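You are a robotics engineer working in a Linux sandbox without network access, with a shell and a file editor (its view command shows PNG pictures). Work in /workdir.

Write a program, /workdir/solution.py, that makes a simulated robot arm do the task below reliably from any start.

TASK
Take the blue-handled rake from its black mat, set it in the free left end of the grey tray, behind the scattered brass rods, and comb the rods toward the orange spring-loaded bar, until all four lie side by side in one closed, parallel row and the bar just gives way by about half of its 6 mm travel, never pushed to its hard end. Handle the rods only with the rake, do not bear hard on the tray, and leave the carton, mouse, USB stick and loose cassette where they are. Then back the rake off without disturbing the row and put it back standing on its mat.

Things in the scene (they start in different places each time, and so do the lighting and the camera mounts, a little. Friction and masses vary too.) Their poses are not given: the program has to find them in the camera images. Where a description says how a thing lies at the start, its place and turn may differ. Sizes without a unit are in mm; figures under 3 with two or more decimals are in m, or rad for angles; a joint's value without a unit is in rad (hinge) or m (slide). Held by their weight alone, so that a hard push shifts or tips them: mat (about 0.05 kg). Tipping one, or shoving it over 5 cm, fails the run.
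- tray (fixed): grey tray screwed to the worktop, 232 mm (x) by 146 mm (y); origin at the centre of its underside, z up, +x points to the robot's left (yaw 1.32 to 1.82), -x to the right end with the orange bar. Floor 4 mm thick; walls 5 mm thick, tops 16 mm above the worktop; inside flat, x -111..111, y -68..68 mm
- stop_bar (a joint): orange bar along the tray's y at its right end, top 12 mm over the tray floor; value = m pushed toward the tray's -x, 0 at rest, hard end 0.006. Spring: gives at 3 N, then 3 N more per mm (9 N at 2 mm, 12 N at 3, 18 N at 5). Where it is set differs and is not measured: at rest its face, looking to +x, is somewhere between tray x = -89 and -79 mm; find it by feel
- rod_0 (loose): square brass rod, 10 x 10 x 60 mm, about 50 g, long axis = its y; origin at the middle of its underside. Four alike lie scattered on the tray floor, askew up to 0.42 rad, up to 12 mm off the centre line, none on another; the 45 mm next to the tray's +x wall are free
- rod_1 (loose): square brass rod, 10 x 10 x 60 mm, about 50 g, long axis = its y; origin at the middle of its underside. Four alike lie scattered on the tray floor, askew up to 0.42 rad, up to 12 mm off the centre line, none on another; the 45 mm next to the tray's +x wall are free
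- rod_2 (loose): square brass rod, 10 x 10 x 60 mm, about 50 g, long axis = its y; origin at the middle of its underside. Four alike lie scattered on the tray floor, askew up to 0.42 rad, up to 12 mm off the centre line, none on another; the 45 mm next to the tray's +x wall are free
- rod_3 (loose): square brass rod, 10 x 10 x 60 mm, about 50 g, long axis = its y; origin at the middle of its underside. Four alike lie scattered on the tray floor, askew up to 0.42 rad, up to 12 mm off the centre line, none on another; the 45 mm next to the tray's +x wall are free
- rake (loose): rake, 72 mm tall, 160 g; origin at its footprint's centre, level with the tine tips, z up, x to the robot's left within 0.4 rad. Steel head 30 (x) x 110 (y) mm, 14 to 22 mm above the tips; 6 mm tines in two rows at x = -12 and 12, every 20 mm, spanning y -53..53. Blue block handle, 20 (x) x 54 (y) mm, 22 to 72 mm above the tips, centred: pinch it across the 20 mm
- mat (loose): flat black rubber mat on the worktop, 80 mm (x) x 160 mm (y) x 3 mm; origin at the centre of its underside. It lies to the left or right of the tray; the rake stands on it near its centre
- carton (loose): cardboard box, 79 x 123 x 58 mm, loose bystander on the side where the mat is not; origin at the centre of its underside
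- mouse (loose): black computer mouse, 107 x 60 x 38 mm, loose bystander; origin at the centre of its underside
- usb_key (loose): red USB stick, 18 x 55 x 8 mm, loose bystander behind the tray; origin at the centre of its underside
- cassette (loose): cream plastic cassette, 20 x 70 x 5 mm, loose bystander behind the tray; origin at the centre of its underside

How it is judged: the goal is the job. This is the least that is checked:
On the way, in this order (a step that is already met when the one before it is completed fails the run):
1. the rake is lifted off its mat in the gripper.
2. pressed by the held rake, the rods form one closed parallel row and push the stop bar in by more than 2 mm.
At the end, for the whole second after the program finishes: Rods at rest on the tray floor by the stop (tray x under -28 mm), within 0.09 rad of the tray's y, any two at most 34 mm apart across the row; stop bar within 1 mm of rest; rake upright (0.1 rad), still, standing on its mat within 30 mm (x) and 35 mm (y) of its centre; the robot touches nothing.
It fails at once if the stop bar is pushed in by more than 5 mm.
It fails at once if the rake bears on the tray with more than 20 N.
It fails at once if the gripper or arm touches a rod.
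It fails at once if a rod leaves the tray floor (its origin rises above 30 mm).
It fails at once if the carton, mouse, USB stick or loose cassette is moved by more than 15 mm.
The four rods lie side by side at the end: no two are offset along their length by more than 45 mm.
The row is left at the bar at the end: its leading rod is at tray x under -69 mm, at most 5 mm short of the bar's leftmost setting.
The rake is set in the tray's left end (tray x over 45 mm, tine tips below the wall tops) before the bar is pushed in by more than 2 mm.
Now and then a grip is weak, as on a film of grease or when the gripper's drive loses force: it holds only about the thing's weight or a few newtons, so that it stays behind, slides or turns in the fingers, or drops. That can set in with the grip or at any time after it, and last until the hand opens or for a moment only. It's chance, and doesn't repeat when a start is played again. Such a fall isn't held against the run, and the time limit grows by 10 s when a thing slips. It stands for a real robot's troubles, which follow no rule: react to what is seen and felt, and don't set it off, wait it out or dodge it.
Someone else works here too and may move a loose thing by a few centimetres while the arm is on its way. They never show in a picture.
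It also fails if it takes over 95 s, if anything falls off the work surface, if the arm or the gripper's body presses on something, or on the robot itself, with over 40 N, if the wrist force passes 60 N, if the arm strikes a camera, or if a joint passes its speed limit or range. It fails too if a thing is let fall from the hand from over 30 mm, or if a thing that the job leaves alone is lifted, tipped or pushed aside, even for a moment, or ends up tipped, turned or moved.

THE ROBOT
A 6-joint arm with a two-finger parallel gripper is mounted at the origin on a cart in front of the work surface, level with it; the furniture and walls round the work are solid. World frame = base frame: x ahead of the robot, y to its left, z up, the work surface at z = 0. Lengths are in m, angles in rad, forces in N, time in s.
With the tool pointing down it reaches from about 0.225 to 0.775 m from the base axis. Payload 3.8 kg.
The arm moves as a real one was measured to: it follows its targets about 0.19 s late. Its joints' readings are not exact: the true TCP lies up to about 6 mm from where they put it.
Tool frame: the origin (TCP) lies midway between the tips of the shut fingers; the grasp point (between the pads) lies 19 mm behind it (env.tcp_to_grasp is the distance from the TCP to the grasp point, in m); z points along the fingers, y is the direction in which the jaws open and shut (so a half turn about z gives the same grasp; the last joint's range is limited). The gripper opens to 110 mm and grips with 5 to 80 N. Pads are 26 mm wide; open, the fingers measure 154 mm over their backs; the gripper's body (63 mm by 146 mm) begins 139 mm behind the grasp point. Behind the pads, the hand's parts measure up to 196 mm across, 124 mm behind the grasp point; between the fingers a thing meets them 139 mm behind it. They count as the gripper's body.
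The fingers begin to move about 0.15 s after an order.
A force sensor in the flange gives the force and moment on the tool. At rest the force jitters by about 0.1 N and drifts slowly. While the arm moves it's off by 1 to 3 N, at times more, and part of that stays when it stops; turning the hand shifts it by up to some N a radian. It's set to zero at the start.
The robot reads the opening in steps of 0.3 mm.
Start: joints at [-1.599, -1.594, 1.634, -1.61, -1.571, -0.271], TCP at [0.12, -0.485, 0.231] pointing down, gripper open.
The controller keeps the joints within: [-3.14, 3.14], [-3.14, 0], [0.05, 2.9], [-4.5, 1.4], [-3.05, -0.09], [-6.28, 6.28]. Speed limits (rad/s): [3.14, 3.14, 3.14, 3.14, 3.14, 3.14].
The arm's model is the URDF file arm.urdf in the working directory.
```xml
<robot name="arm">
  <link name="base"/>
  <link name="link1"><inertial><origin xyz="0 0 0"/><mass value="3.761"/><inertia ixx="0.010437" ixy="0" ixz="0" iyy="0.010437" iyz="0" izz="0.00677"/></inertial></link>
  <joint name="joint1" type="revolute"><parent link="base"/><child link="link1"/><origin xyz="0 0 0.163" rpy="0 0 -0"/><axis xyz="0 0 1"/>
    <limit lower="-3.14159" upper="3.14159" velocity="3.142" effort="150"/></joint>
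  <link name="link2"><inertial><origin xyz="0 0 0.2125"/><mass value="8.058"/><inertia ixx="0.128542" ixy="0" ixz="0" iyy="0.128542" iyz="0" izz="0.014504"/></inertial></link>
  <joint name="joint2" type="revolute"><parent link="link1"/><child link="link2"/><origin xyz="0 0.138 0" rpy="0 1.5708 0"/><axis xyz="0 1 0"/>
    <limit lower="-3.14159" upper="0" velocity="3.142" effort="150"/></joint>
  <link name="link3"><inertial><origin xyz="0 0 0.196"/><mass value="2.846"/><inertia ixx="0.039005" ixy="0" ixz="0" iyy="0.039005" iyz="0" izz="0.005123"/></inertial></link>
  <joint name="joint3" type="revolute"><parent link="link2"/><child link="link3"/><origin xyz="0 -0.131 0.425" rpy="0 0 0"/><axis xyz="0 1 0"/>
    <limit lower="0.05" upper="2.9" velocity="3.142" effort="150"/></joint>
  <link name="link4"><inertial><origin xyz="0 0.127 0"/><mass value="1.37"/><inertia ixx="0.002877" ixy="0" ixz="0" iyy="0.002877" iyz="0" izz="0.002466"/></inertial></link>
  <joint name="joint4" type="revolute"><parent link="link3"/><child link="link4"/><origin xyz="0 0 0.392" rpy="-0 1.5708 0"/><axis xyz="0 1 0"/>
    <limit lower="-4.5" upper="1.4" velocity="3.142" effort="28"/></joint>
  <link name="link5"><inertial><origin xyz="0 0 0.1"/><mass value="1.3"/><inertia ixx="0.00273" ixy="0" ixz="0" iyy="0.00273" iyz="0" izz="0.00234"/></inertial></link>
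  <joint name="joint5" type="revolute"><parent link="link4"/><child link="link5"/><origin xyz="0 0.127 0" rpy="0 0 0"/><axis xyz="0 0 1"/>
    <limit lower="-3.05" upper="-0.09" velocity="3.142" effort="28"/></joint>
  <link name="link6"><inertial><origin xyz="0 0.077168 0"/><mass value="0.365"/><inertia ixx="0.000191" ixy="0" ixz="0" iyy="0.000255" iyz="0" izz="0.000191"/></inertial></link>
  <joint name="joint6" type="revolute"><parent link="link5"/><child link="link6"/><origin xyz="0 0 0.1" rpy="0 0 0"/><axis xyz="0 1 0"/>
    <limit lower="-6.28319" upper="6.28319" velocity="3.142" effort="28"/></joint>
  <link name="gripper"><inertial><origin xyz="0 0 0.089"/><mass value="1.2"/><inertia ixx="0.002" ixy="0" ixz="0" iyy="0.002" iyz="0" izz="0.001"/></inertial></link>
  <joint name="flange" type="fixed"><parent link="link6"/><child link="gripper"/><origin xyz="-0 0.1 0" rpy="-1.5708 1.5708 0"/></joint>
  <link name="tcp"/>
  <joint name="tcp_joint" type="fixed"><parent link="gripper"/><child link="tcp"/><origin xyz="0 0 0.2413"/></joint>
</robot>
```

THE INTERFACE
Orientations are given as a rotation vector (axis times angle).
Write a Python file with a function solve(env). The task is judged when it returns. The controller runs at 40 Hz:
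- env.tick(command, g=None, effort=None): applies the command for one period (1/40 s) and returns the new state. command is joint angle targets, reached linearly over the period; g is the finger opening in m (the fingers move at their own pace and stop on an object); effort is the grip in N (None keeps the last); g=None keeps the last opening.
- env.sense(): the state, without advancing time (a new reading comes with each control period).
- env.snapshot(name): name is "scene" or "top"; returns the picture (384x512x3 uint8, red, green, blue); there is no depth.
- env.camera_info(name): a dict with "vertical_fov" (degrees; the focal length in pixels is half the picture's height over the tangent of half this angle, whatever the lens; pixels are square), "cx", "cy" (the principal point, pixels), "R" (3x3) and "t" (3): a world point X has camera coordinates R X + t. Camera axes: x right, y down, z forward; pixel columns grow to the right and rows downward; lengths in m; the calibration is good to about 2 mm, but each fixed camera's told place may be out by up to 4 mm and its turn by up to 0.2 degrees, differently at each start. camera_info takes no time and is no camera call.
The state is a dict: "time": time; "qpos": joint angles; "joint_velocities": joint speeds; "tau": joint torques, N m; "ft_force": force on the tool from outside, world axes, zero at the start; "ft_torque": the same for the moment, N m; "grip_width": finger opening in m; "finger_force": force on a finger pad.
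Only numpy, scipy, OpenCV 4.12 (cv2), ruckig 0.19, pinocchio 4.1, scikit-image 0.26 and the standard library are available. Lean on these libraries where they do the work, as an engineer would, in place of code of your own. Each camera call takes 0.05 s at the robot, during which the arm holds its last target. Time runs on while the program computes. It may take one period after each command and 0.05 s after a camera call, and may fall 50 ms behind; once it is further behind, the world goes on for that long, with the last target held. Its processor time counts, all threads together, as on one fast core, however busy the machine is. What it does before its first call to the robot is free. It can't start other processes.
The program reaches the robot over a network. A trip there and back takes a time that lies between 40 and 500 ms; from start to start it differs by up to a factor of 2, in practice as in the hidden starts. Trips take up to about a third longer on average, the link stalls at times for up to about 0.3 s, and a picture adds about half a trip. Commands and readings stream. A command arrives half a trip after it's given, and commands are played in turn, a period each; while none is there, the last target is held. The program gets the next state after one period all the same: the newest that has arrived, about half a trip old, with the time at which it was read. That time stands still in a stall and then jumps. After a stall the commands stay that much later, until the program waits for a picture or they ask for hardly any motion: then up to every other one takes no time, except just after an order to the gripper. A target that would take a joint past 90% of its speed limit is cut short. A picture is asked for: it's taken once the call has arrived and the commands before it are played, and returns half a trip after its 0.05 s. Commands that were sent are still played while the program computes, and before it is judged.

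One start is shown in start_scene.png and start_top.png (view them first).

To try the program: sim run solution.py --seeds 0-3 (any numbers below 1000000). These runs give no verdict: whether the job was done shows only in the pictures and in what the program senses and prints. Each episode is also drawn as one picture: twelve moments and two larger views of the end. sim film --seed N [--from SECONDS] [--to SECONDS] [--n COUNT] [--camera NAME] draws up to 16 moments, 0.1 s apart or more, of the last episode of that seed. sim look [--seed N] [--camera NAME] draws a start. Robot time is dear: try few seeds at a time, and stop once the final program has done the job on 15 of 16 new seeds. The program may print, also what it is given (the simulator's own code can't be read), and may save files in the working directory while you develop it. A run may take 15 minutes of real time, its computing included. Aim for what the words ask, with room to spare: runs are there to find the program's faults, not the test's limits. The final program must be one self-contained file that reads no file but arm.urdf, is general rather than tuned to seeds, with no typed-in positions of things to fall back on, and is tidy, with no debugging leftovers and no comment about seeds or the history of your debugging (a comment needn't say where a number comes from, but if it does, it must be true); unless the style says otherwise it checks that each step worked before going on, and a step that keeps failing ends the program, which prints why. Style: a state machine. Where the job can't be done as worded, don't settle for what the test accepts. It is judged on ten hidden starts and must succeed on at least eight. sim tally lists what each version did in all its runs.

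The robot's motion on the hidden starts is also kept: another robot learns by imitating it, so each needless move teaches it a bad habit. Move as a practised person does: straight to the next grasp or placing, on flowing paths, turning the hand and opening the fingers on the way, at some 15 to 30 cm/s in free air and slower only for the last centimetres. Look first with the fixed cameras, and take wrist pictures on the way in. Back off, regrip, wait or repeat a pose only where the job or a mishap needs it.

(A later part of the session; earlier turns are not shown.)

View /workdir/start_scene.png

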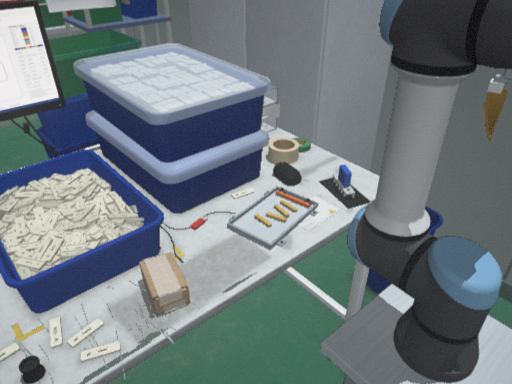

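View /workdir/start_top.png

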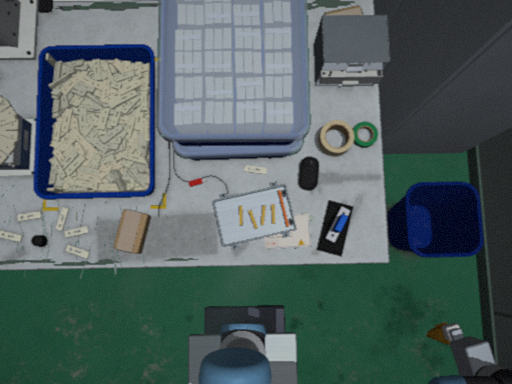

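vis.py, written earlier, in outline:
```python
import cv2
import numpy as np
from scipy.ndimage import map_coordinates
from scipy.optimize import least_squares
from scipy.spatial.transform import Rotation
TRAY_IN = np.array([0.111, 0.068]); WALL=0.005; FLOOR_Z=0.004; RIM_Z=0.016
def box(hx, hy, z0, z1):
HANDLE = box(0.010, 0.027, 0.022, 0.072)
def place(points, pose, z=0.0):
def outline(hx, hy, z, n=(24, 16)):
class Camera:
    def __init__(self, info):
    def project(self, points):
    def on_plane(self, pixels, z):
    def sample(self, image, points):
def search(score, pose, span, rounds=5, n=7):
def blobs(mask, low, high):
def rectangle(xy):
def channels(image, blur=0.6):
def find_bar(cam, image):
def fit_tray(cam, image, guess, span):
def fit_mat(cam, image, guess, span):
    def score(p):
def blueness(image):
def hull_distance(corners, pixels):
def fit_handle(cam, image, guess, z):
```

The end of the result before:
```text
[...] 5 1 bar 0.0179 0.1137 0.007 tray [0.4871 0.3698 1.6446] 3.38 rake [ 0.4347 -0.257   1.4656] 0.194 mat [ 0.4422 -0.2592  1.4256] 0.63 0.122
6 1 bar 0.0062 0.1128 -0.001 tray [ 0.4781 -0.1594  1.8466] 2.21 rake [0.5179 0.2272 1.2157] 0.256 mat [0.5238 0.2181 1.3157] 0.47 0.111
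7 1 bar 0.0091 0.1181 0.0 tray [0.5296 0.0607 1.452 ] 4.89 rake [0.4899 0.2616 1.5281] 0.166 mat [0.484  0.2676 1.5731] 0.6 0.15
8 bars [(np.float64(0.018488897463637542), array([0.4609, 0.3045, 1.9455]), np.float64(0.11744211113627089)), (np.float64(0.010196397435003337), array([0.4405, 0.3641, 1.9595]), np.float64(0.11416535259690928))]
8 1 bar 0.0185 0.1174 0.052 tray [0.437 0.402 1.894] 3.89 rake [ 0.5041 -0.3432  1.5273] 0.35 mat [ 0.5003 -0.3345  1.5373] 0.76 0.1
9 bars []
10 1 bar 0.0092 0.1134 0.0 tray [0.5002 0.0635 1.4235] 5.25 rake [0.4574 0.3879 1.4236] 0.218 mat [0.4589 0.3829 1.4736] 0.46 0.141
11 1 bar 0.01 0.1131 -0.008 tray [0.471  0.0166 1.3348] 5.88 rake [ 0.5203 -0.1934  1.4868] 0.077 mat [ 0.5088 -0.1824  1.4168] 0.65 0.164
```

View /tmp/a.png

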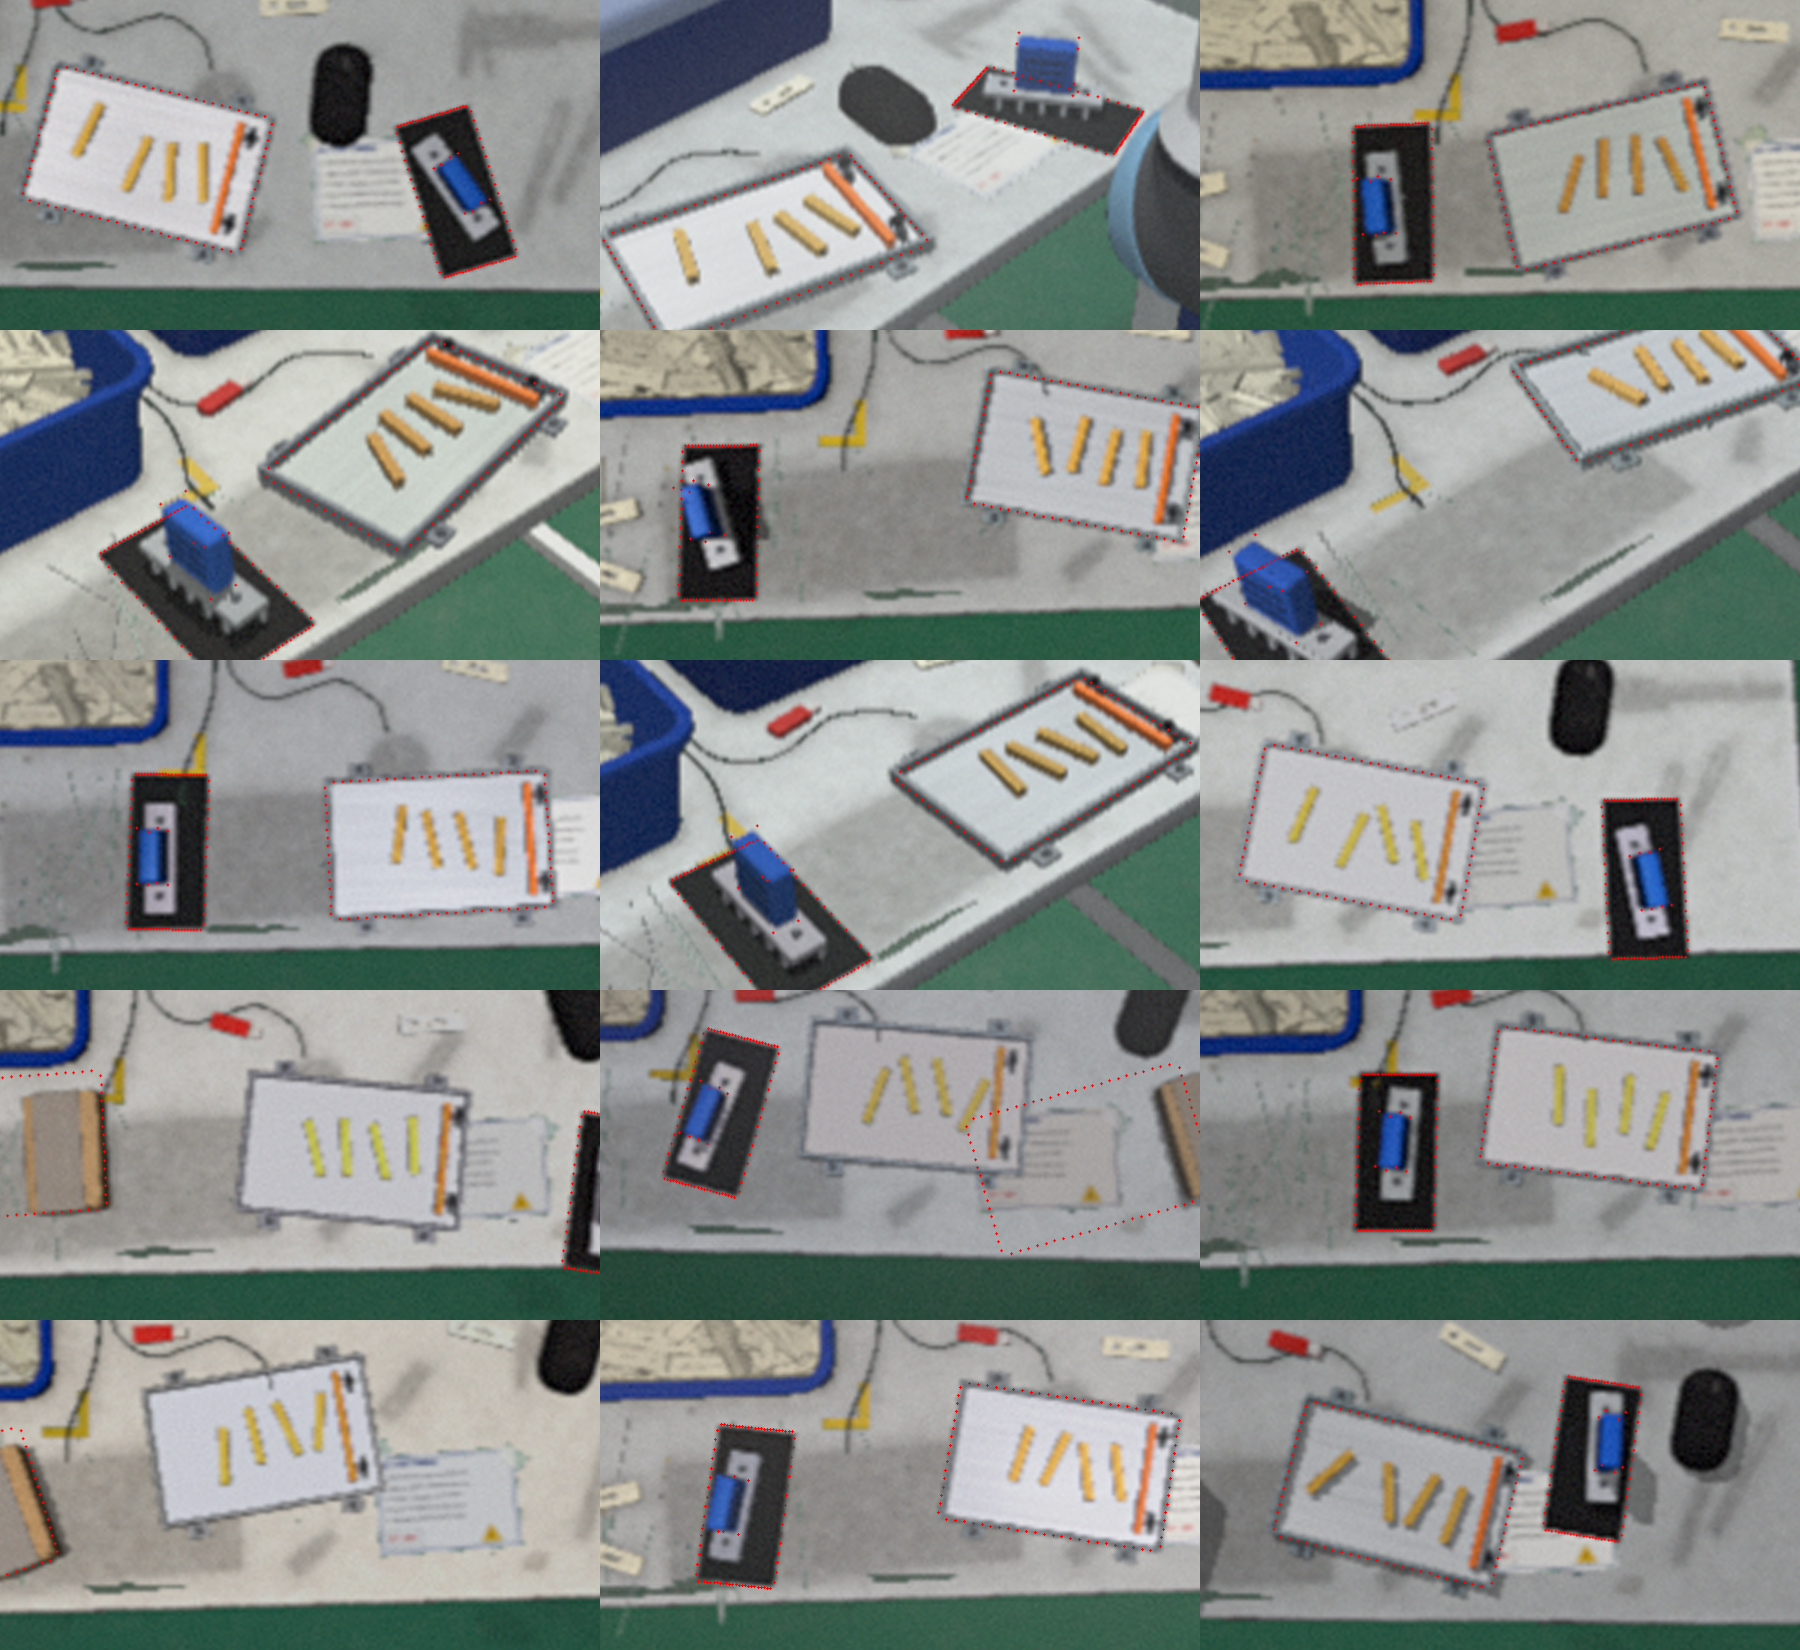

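```bash
cd /workdir; cat > exp_body.py <<'E'

import pinocchio as pin, pickle, time
from ruckig import InputParameter, Ruckig, Trajectory
DT=0.025
def dark_lines(image):
    grey = cv2.cvtColor(image, cv2.COLOR_RGB2GRAY)
    lines = cv2.morphologyEx(grey, cv2.MORPH_BLACKHAT, np.ones((7, 7), np.uint8))
    return cv2.GaussianBlur(np.sqrt(lines.astype(np.float32)), (0, 0), 1.0)
def spot_tray(cam,image):
    cell=0.004
    xs,ys=np.arange(0.2,0.8,cell),np.arange(-0.5,0.5,cell)
    G=np.stack(np.meshgrid(xs,ys,[0.009],indexing='ij'),-1)[:,:,0]
    plan=cam.sample(dark_lines(image),G).astype(np.float32)
    rim=outline(*(TRAY_IN + WALL / 2), 0.009,(60,40))
    best=(-1,None)
    for yaw in np.arange(1.27,1.88,0.04):
        T=np.zeros((71,71),np.float32)
        ij=np.round(place(rim,[0,0,yaw])[:,:2]/cell).astype(int)+35
        T[ij[:,0],ij[:,1]]=1
        m=cv2.matchTemplate(plan,cv2.GaussianBlur(T,(0,0),1.0),cv2.TM_CCOEFF_NORMED)
        i,j=np.unravel_index(m.argmax(),m.shape)
        if m[i,j]>best[0]: best=(m[i,j],np.array([xs[i+35],ys[j+35],yaw]))
    return best
class Arm:
    def __init__(s,env):
        s.env=env;s.m=pin.buildModelFromUrdf('arm.urdf');s.d=s.m.createData();s.f=s.m.getFrameId('tcp')
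        s.st=env.sense();s.q=np.array(s.st['qpos']);s.cmd=s.fk(s.q);s.log=[];s.pics=[];s.tag=''
    def fk(s,q):
        pin.framesForwardKinematics(s.m,s.d,np.array(q));M=s.d.oMf[s.f]
        return np.array([*M.translation,np.arctan2(M.rotation[1,1],M.rotation[0,1])])
    def step(s,p,g=None,e=None):
        c,n=np.cos(p[3]),np.sin(p[3]);R=np.array([[-n,c,0],[c,n,0],[0,0,-1.]])
        for _ in range(3):
            J=pin.computeFrameJacobian(s.m,s.d,s.q,s.f,pin.LOCAL_WORLD_ALIGNED);pin.framesForwardKinematics(s.m,s.d,s.q);M=s.d.oMf[s.f]
            s.q=s.q+np.linalg.solve(J,np.r_[p[:3]-M.translation,pin.log3(R@M.rotation.T)])
        s.cmd=np.array(p);s.st=s.env.tick(s.q,g,e);s.pose=s.fk(s.st['qpos'])
        s.log.append(dict(s.st,cmd=s.cmd,pose=s.pose,tag=s.tag))
    def go(s,p,v=0.25,g=None):
        a=s.cmd.copy();p=np.array(p);n=int(max(np.linalg.norm(p[:3]-a[:3])/v*1.6,0.6)/DT)
        for u in np.arange(1,n+1)/n: s.step(a+(p-a)*(0.5-0.5*np.cos(np.pi*u)),g)
    def wait(s,t,g=None,e=None):
        for _ in range(int(t/DT)): s.step(s.cmd,g,e)
    def pic(s,tag):
        s.wait(0.2)
        ims={n:s.env.snapshot(n) for n in('scene','top')}
        st=s.env.sense();s.pics.append(dict(ims,tag=tag,pose=s.fk(st['qpos']),cmd=s.cmd,w=st['grip_width'],t=st['time']))
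def solve(env):
    A=Arm(env);A.pic('start');im=A.pics[0]
    info={n:env.camera_info(n) for n in('scene','top')}
    top,sc=Camera(info['top']),Camera(info['scene'])
    v,g=spot_tray(sc,im['scene']);t2,_=fit_tray(sc,im['scene'],g,[.008,.008,.04]);t1,_=fit_tray(top,im['top'],t2,[.016,.016,.03])
    h=[rectangle(top.on_plane(p,0.065)[:,:2]) for p in blobs(blueness(im['top'])>30,80,320)]
    h=[x for x in h if .04<x[3]<.08 and .012<x[2]<.045]
    rake,e=fit_handle(top,im['top'],[*h[0][0],h[0][1]],MAT_Z);rake[2]=h[0][1]
    off=(t2-t1)*0.45;tray=t1+off;rake[:2]+=off[:2];print(v,t1,t2,rake)
    try:
        G=0.033
        A.tag='go';A.go([*rake[:2],0.12,rake[2]],g=0.06);A.pic('hover')
        A.go([*rake[:2],MAT_Z+G,rake[2]],0.15);A.pic('down')
        A.tag='close';A.wait(1.2,0.0,40);A.pic('closed');A.wait(.3,None,80)
        A.tag='lift';A.go([*rake[:2],0.065+G,rake[2]],0.2);A.pic('lifted')
        T=lambda x,z:np.array([*place([[x,0,0]],tray)[0,:2],z+G,tray[2]])
        A.tag='carry';A.go(T(0.084,0.065));A.go(T(0.084,0.03));A.pic('over tray')
        A.tag='lower';A.go(T(0.084,0.008),0.03);A.pic('in')
        A.tag='comb';A.go(T(-0.012,0.008),0.07);A.pic('combed')
        ax=np.array([np.cos(tray[2]),np.sin(tray[2])]);f0=np.mean([l['ft_force'][:2]@ax for l in A.log[-6:]]);x=-0.012
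        A.tag='press';held=0
        for i in range(400):
            f=A.st['ft_force'][:2]@ax-f0;xm=(A.pose[:2]-tray[:2])@ax
            x=max(x-0.006*DT,min(x,xm-(12-f)/4000))
            A.step(T(x,0.008));held+=f>11
            if held>20:break
        A.pic('pressed')
        A.tag='back';A.go(T(x+0.02,0.008),0.03);A.pic('backed');A.go(T(x+0.02,0.065))
        A.tag='ret';A.go([*rake[:2],0.065+G,rake[2]]);A.go([*rake[:2],0.025+G,rake[2]]);A.pic('over mat')
        A.go([*rake[:2],MAT_Z+G+0.002,rake[2]],0.04)
        A.tag='light';A.wait(0.6,None,5);f0=A.st['ft_force'][2]
        A.tag='touch'
        for i in range(60):
            A.step(A.cmd-[0,0,0.003*DT,0])
            if A.st['ft_force'][2]-f0>12:break
        A.wait(0.4)
        A.tag='open';A.wait(0.7,0.05);A.go([*rake[:2],0.13,rake[2]]);A.pic('end')
    finally:
        pickle.dump(dict(log=A.log,pics=A.pics,info=info,tray=tray,rake=rake),open(f'data/e_{int(abs(info["top"]["t"][0])*1e7)}.pkl','wb'))
E
cat vis.py exp_body.py > exp.py; sim run exp.py --seeds 0-1
```

```text
seed 0: ran (39.85 s, 0.2 s of it while the program computed)
  peaks (forces smoothed over 0.04 s; joint_speed as a share of its limit): {'wrist_N': 6.02, 'joint_speed': 0.41}
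  printed:
    0.5908204 [0.486375  0.102125  1.3278125] [0.477875 0.104375 1.32125 ] [ 0.45532631 -0.2081304   2.17974135]
seed 1: ran (40.25 s, 0.14 s of it while the program computed)
  peaks (forces smoothed over 0.04 s; joint_speed as a share of its limit): {'wrist_N': 10.65, 'joint_speed': 0.28}
  printed:
    0.67286956 [0.46725    0.078125   1.79671875] [0.46875  0.076625 1.794375] [0.4397073  0.30447713 1.70092666]
seed 0 drawn, picture: /workdir/pics/film_6_0.png
seed 1 drawn, picture: /workdir/pics/film_6_1.png
2 run
```

```bash
cd /workdir; mv data/e_78935.pkl data/e0.pkl; mv data/e_154157.pkl data/e1.pkl; python3 -c "import matplotlib; print(matplotlib.__version__)"; cat > /tmp/p.py <<'E'
import sys;sys.path.insert(0,'/workdir')
from vis import *
import pickle
for s in(0,1):
    d=pickle.load(open(f'data/e{s}.pkl','rb'));tiles=[]
    for p in d['pics'][1:]:
        c=Camera(d['info']['scene']);u=c.project(p['pose'][:3])
        t=cv2.resize(cv2.getRectSubPix(p['scene'],(100,100),tuple(u)),None,fx=4,fy=4,interpolation=cv2.INTER_CUBIC)
        cv2.circle(t,(200,200),2,(255,0,0),-1);cv2.putText(t,p['tag'],(5,20),0,.7,(255,0,0),2)
        c=Camera(d['info']['top']);u=c.project(p['pose'][:3])
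        t[300:,300:]=cv2.getRectSubPix(p['top'],(100,100),tuple(u))
        tiles.append(t);print(p['tag'],np.round((p['pose']-p['cmd'])*1e3,2),p['w'])
    while len(tiles)%4: tiles.append(t*0)
    cv2.imwrite(f'/tmp/e{s}.png',np.vstack([np.hstack(tiles[i:i+4]) for i in range(0,len(tiles),4)])[...,::-1])
E
python3 /tmp/p.py
```

View /tmp/e0.png

View /tmp/e1.png

```text
hover [-0.05 -0.03  0.01 -0.26] 0.060135
down [-0.    0.    0.07 -0.01] 0.060135
closed [ 0.04 -0.03  0.04 -0.01] 0.01881
lifted [-0.06  0.04 -0.23 -0.01] 0.01881
over tray [-0.12 -0.02 -0.06 -0.01] 0.01881
in [0.22 0.   0.24 0.01] 0.01881
combed [0.15 0.14 0.14 0.08] 0.01881
pressed [0.24 0.79 0.1  0.43] 0.01881
backed [-0.01 -0.11  0.01 -0.03] 0.01881
over mat [-0.1   0.08  0.03 -0.01] 0.01881
end [ 0.03 -0.03 -0.15 -0.01] 0.049874999999999996
hover [-0.02 -0.03 -0.   -0.05] 0.060135
down [-0.01 -0.    0.1   0.01] 0.060135
closed [-0.12 -0.04 -0.13  0.01] 0.01824
lifted [-0.06 -0.02 -0.26  0.01] 0.017669999999999998
over tray [-0.13 -0.   -0.06  0.01] 0.017669999999999998
in [-0.12 -0.01 -0.1  -0.  ] 0.017669999999999998
combed [-0.14  0.09 -0.12  0.02] 0.017669999999999998
pressed [-0.38  1.12 -0.28  0.64] 0.017669999999999998
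backed [-0.12  0.01 -0.12 -0.  ] 0.017669999999999998
over mat [-0.12 -0.04 -0.06  0.01] 0.017669999999999998
end [ 0.03  0.01 -0.23  0.01] 0.049874999999999996
Traceback (most recent call last):
  File "<string>", line 1, in <module>
    import matplotlib; print(matplotlib.__version__)
    ^^^^^^^^^^^^^^^^^
ModuleNotFoundError: No module named 'matplotlib'
```

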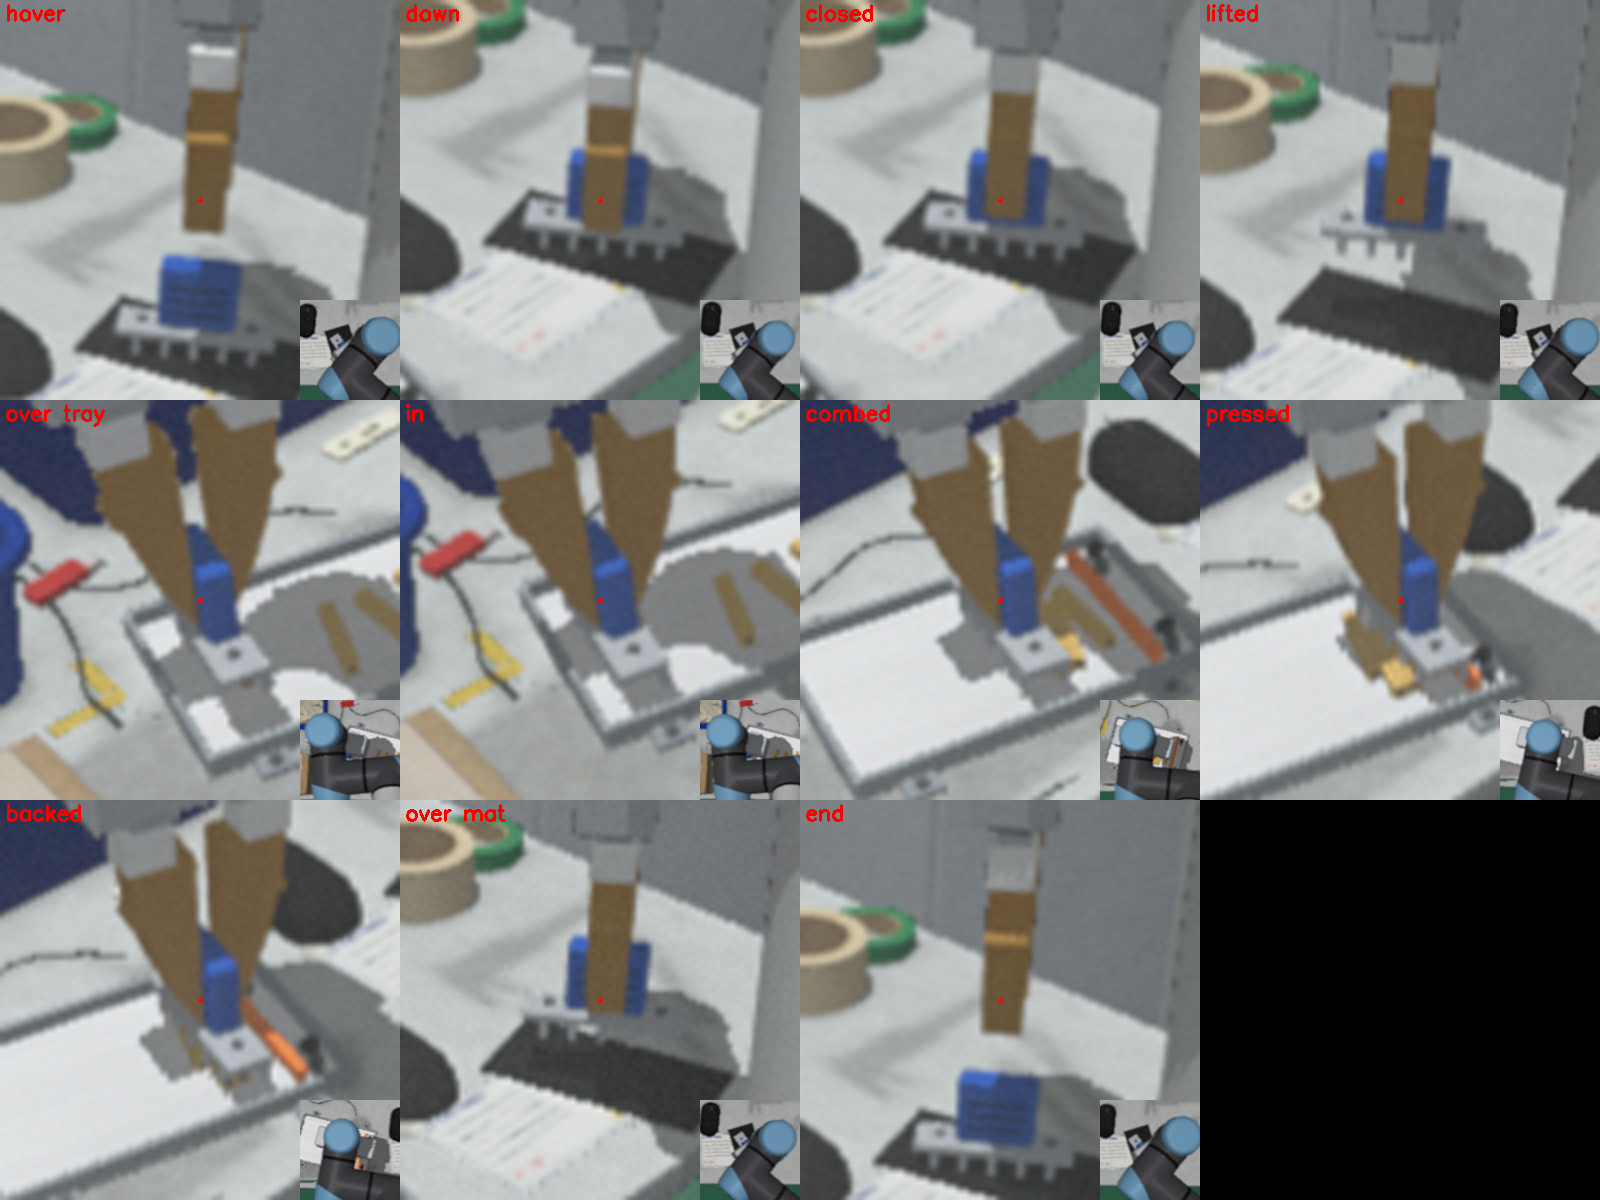

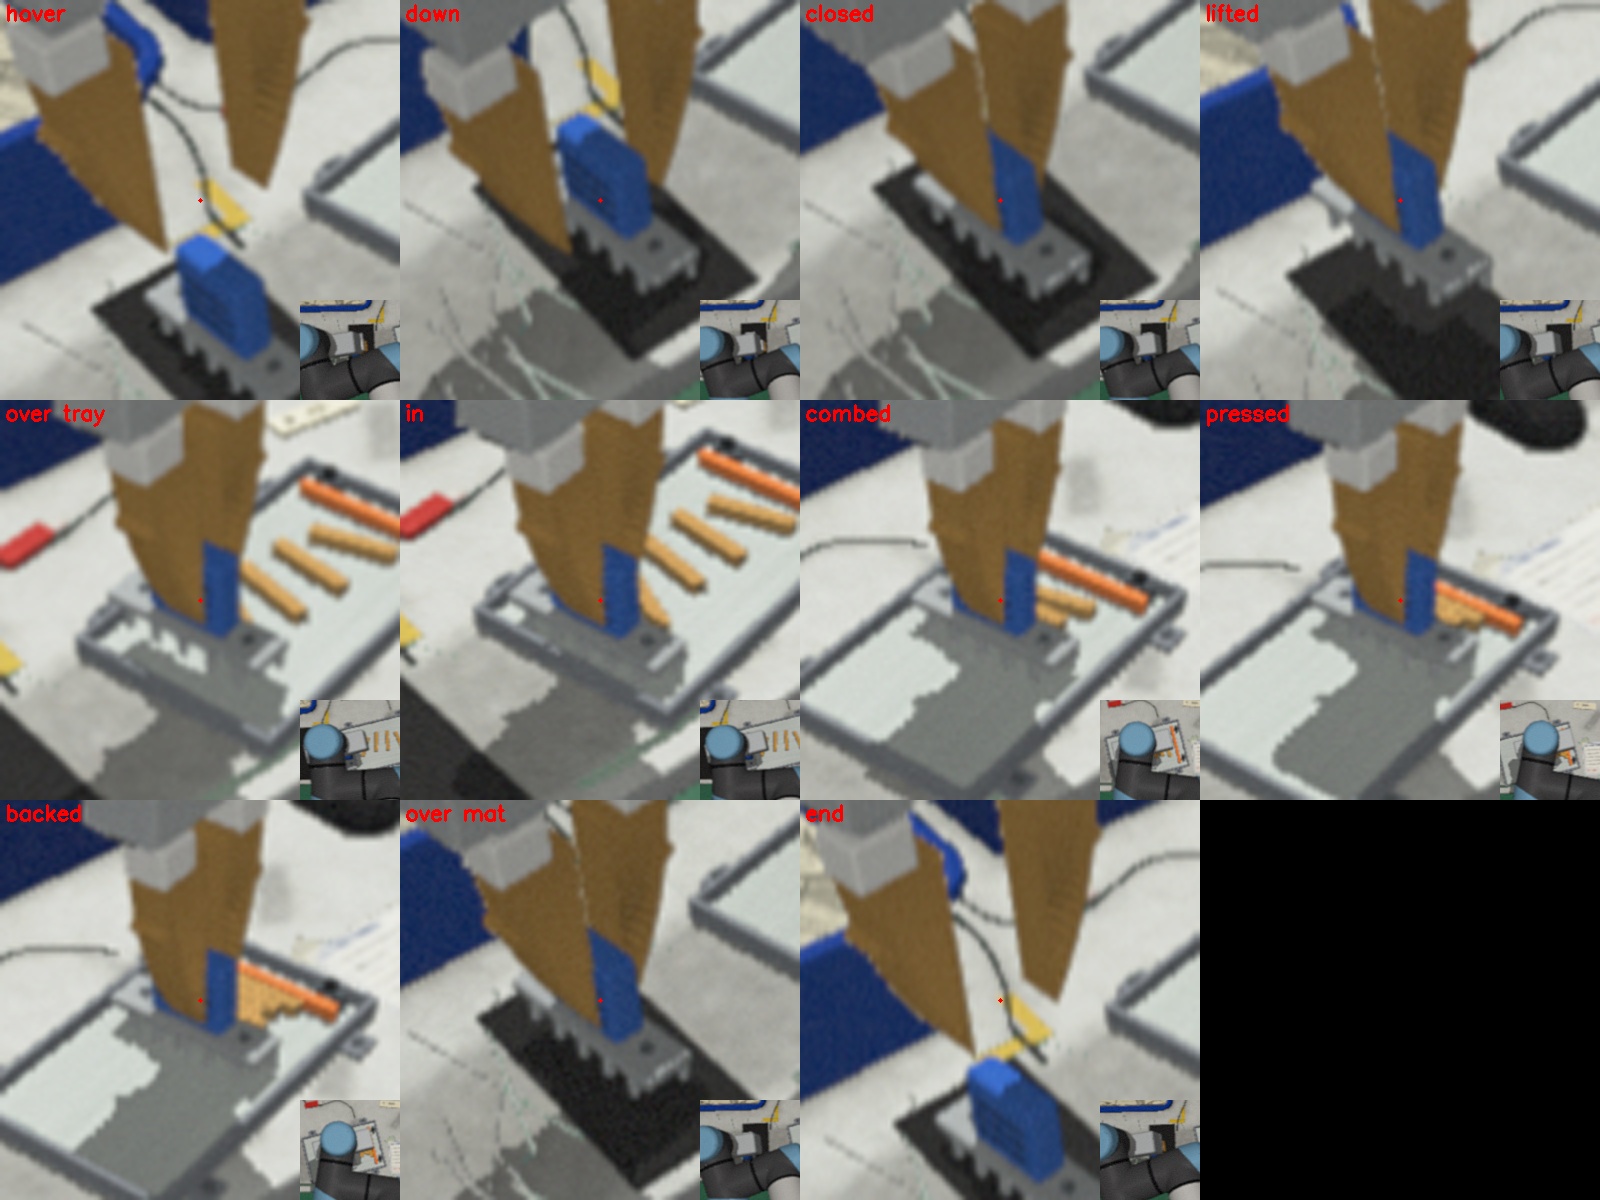

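```bash
cd /workdir; cat > plot.py <<'E'
import cv2,numpy as np
def plot(t,panels,path,tags=None,W=1800,H=220):
    out=[]
    for name,ys in panels:
        ys=np.array(ys,float).reshape(len(t),-1);im=np.full((H,W,3),255,np.uint8)
        lo,hi=ys.min(),ys.max();hi+=1e-9
        X=lambda x:(70+(np.array(x)-t[0])/(t[-1]-t[0])*(W-80)).astype(int);Y=lambda y:(H-10-(np.array(y)-lo)/(hi-lo)*(H-25)).astype(int)
        for v in np.linspace(lo,hi,6): cv2.line(im,(70,int(Y(v))),(W,int(Y(v))),(225,)*3);cv2.putText(im,f'{v:.3g}',(2,int(Y(v))+4),0,.45,(0,0,0))
        for s in range(int(t[0])+1,int(t[-1])+1): cv2.line(im,(int(X(s)),0),(int(X(s)),H),(235,)*3);cv2.putText(im,str(s),(int(X(s)),H-1),0,.35,(90,90,90))
        if tags:
            for i in range(1,len(t)):
                if tags[i]!=tags[i-1]: cv2.line(im,(int(X(t[i])),0),(int(X(t[i])),H),(150,)*3);cv2.putText(im,tags[i],(int(X(t[i]))+2,24),0,.4,(0,0,0))
        for k in range(ys.shape[1]): cv2.polylines(im,[np.stack([X(t),Y(ys[:,k])],1).astype(np.int32)],False,[(0,0,255),(0,160,0),(255,0,0),(0,0,0)][k],1,cv2.LINE_AA)
        cv2.putText(im,name,(80,12),0,.5,(120,0,120));out.append(im)
    cv2.imwrite(path,np.vstack(out))
E
cat > /tmp/p2.py <<'E'
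import sys;sys.path.insert(0,'/workdir')
from plot import *
import pickle
for s in(0,1):
    d=pickle.load(open(f'data/e{s}.pkl','rb'));L=d['log'];tr=d['tray'];c,n=np.cos(tr[2]),np.sin(tr[2]);R=np.array([[c,n,0],[-n,c,0],[0,0,1]])
    g=lambda k:np.array([l[k] for l in L])
    plot(g('time'),[('F tray',g('ft_force')@R.T),('T tray',g('ft_torque')@R.T),('w',g('grip_width').clip(0,.025)*1e3),('ff',g('finger_force')),('x tray',((g('pose')[:,:3]-[*tr[:2],0])@R.T)[:,0].clip(-.1,.1)*1e3),('z',g('pose')[:,2].clip(0,.05)*1e3),('err',((g('pose')-g('cmd'))[:,:3]@R.T).clip(-.004,.004)*1e3)],f'/tmp/e{s}.png',[l['tag'] for l in L])
E
python3 /tmp/p2.py
```

View /tmp/e0.png

View /tmp/e1.png

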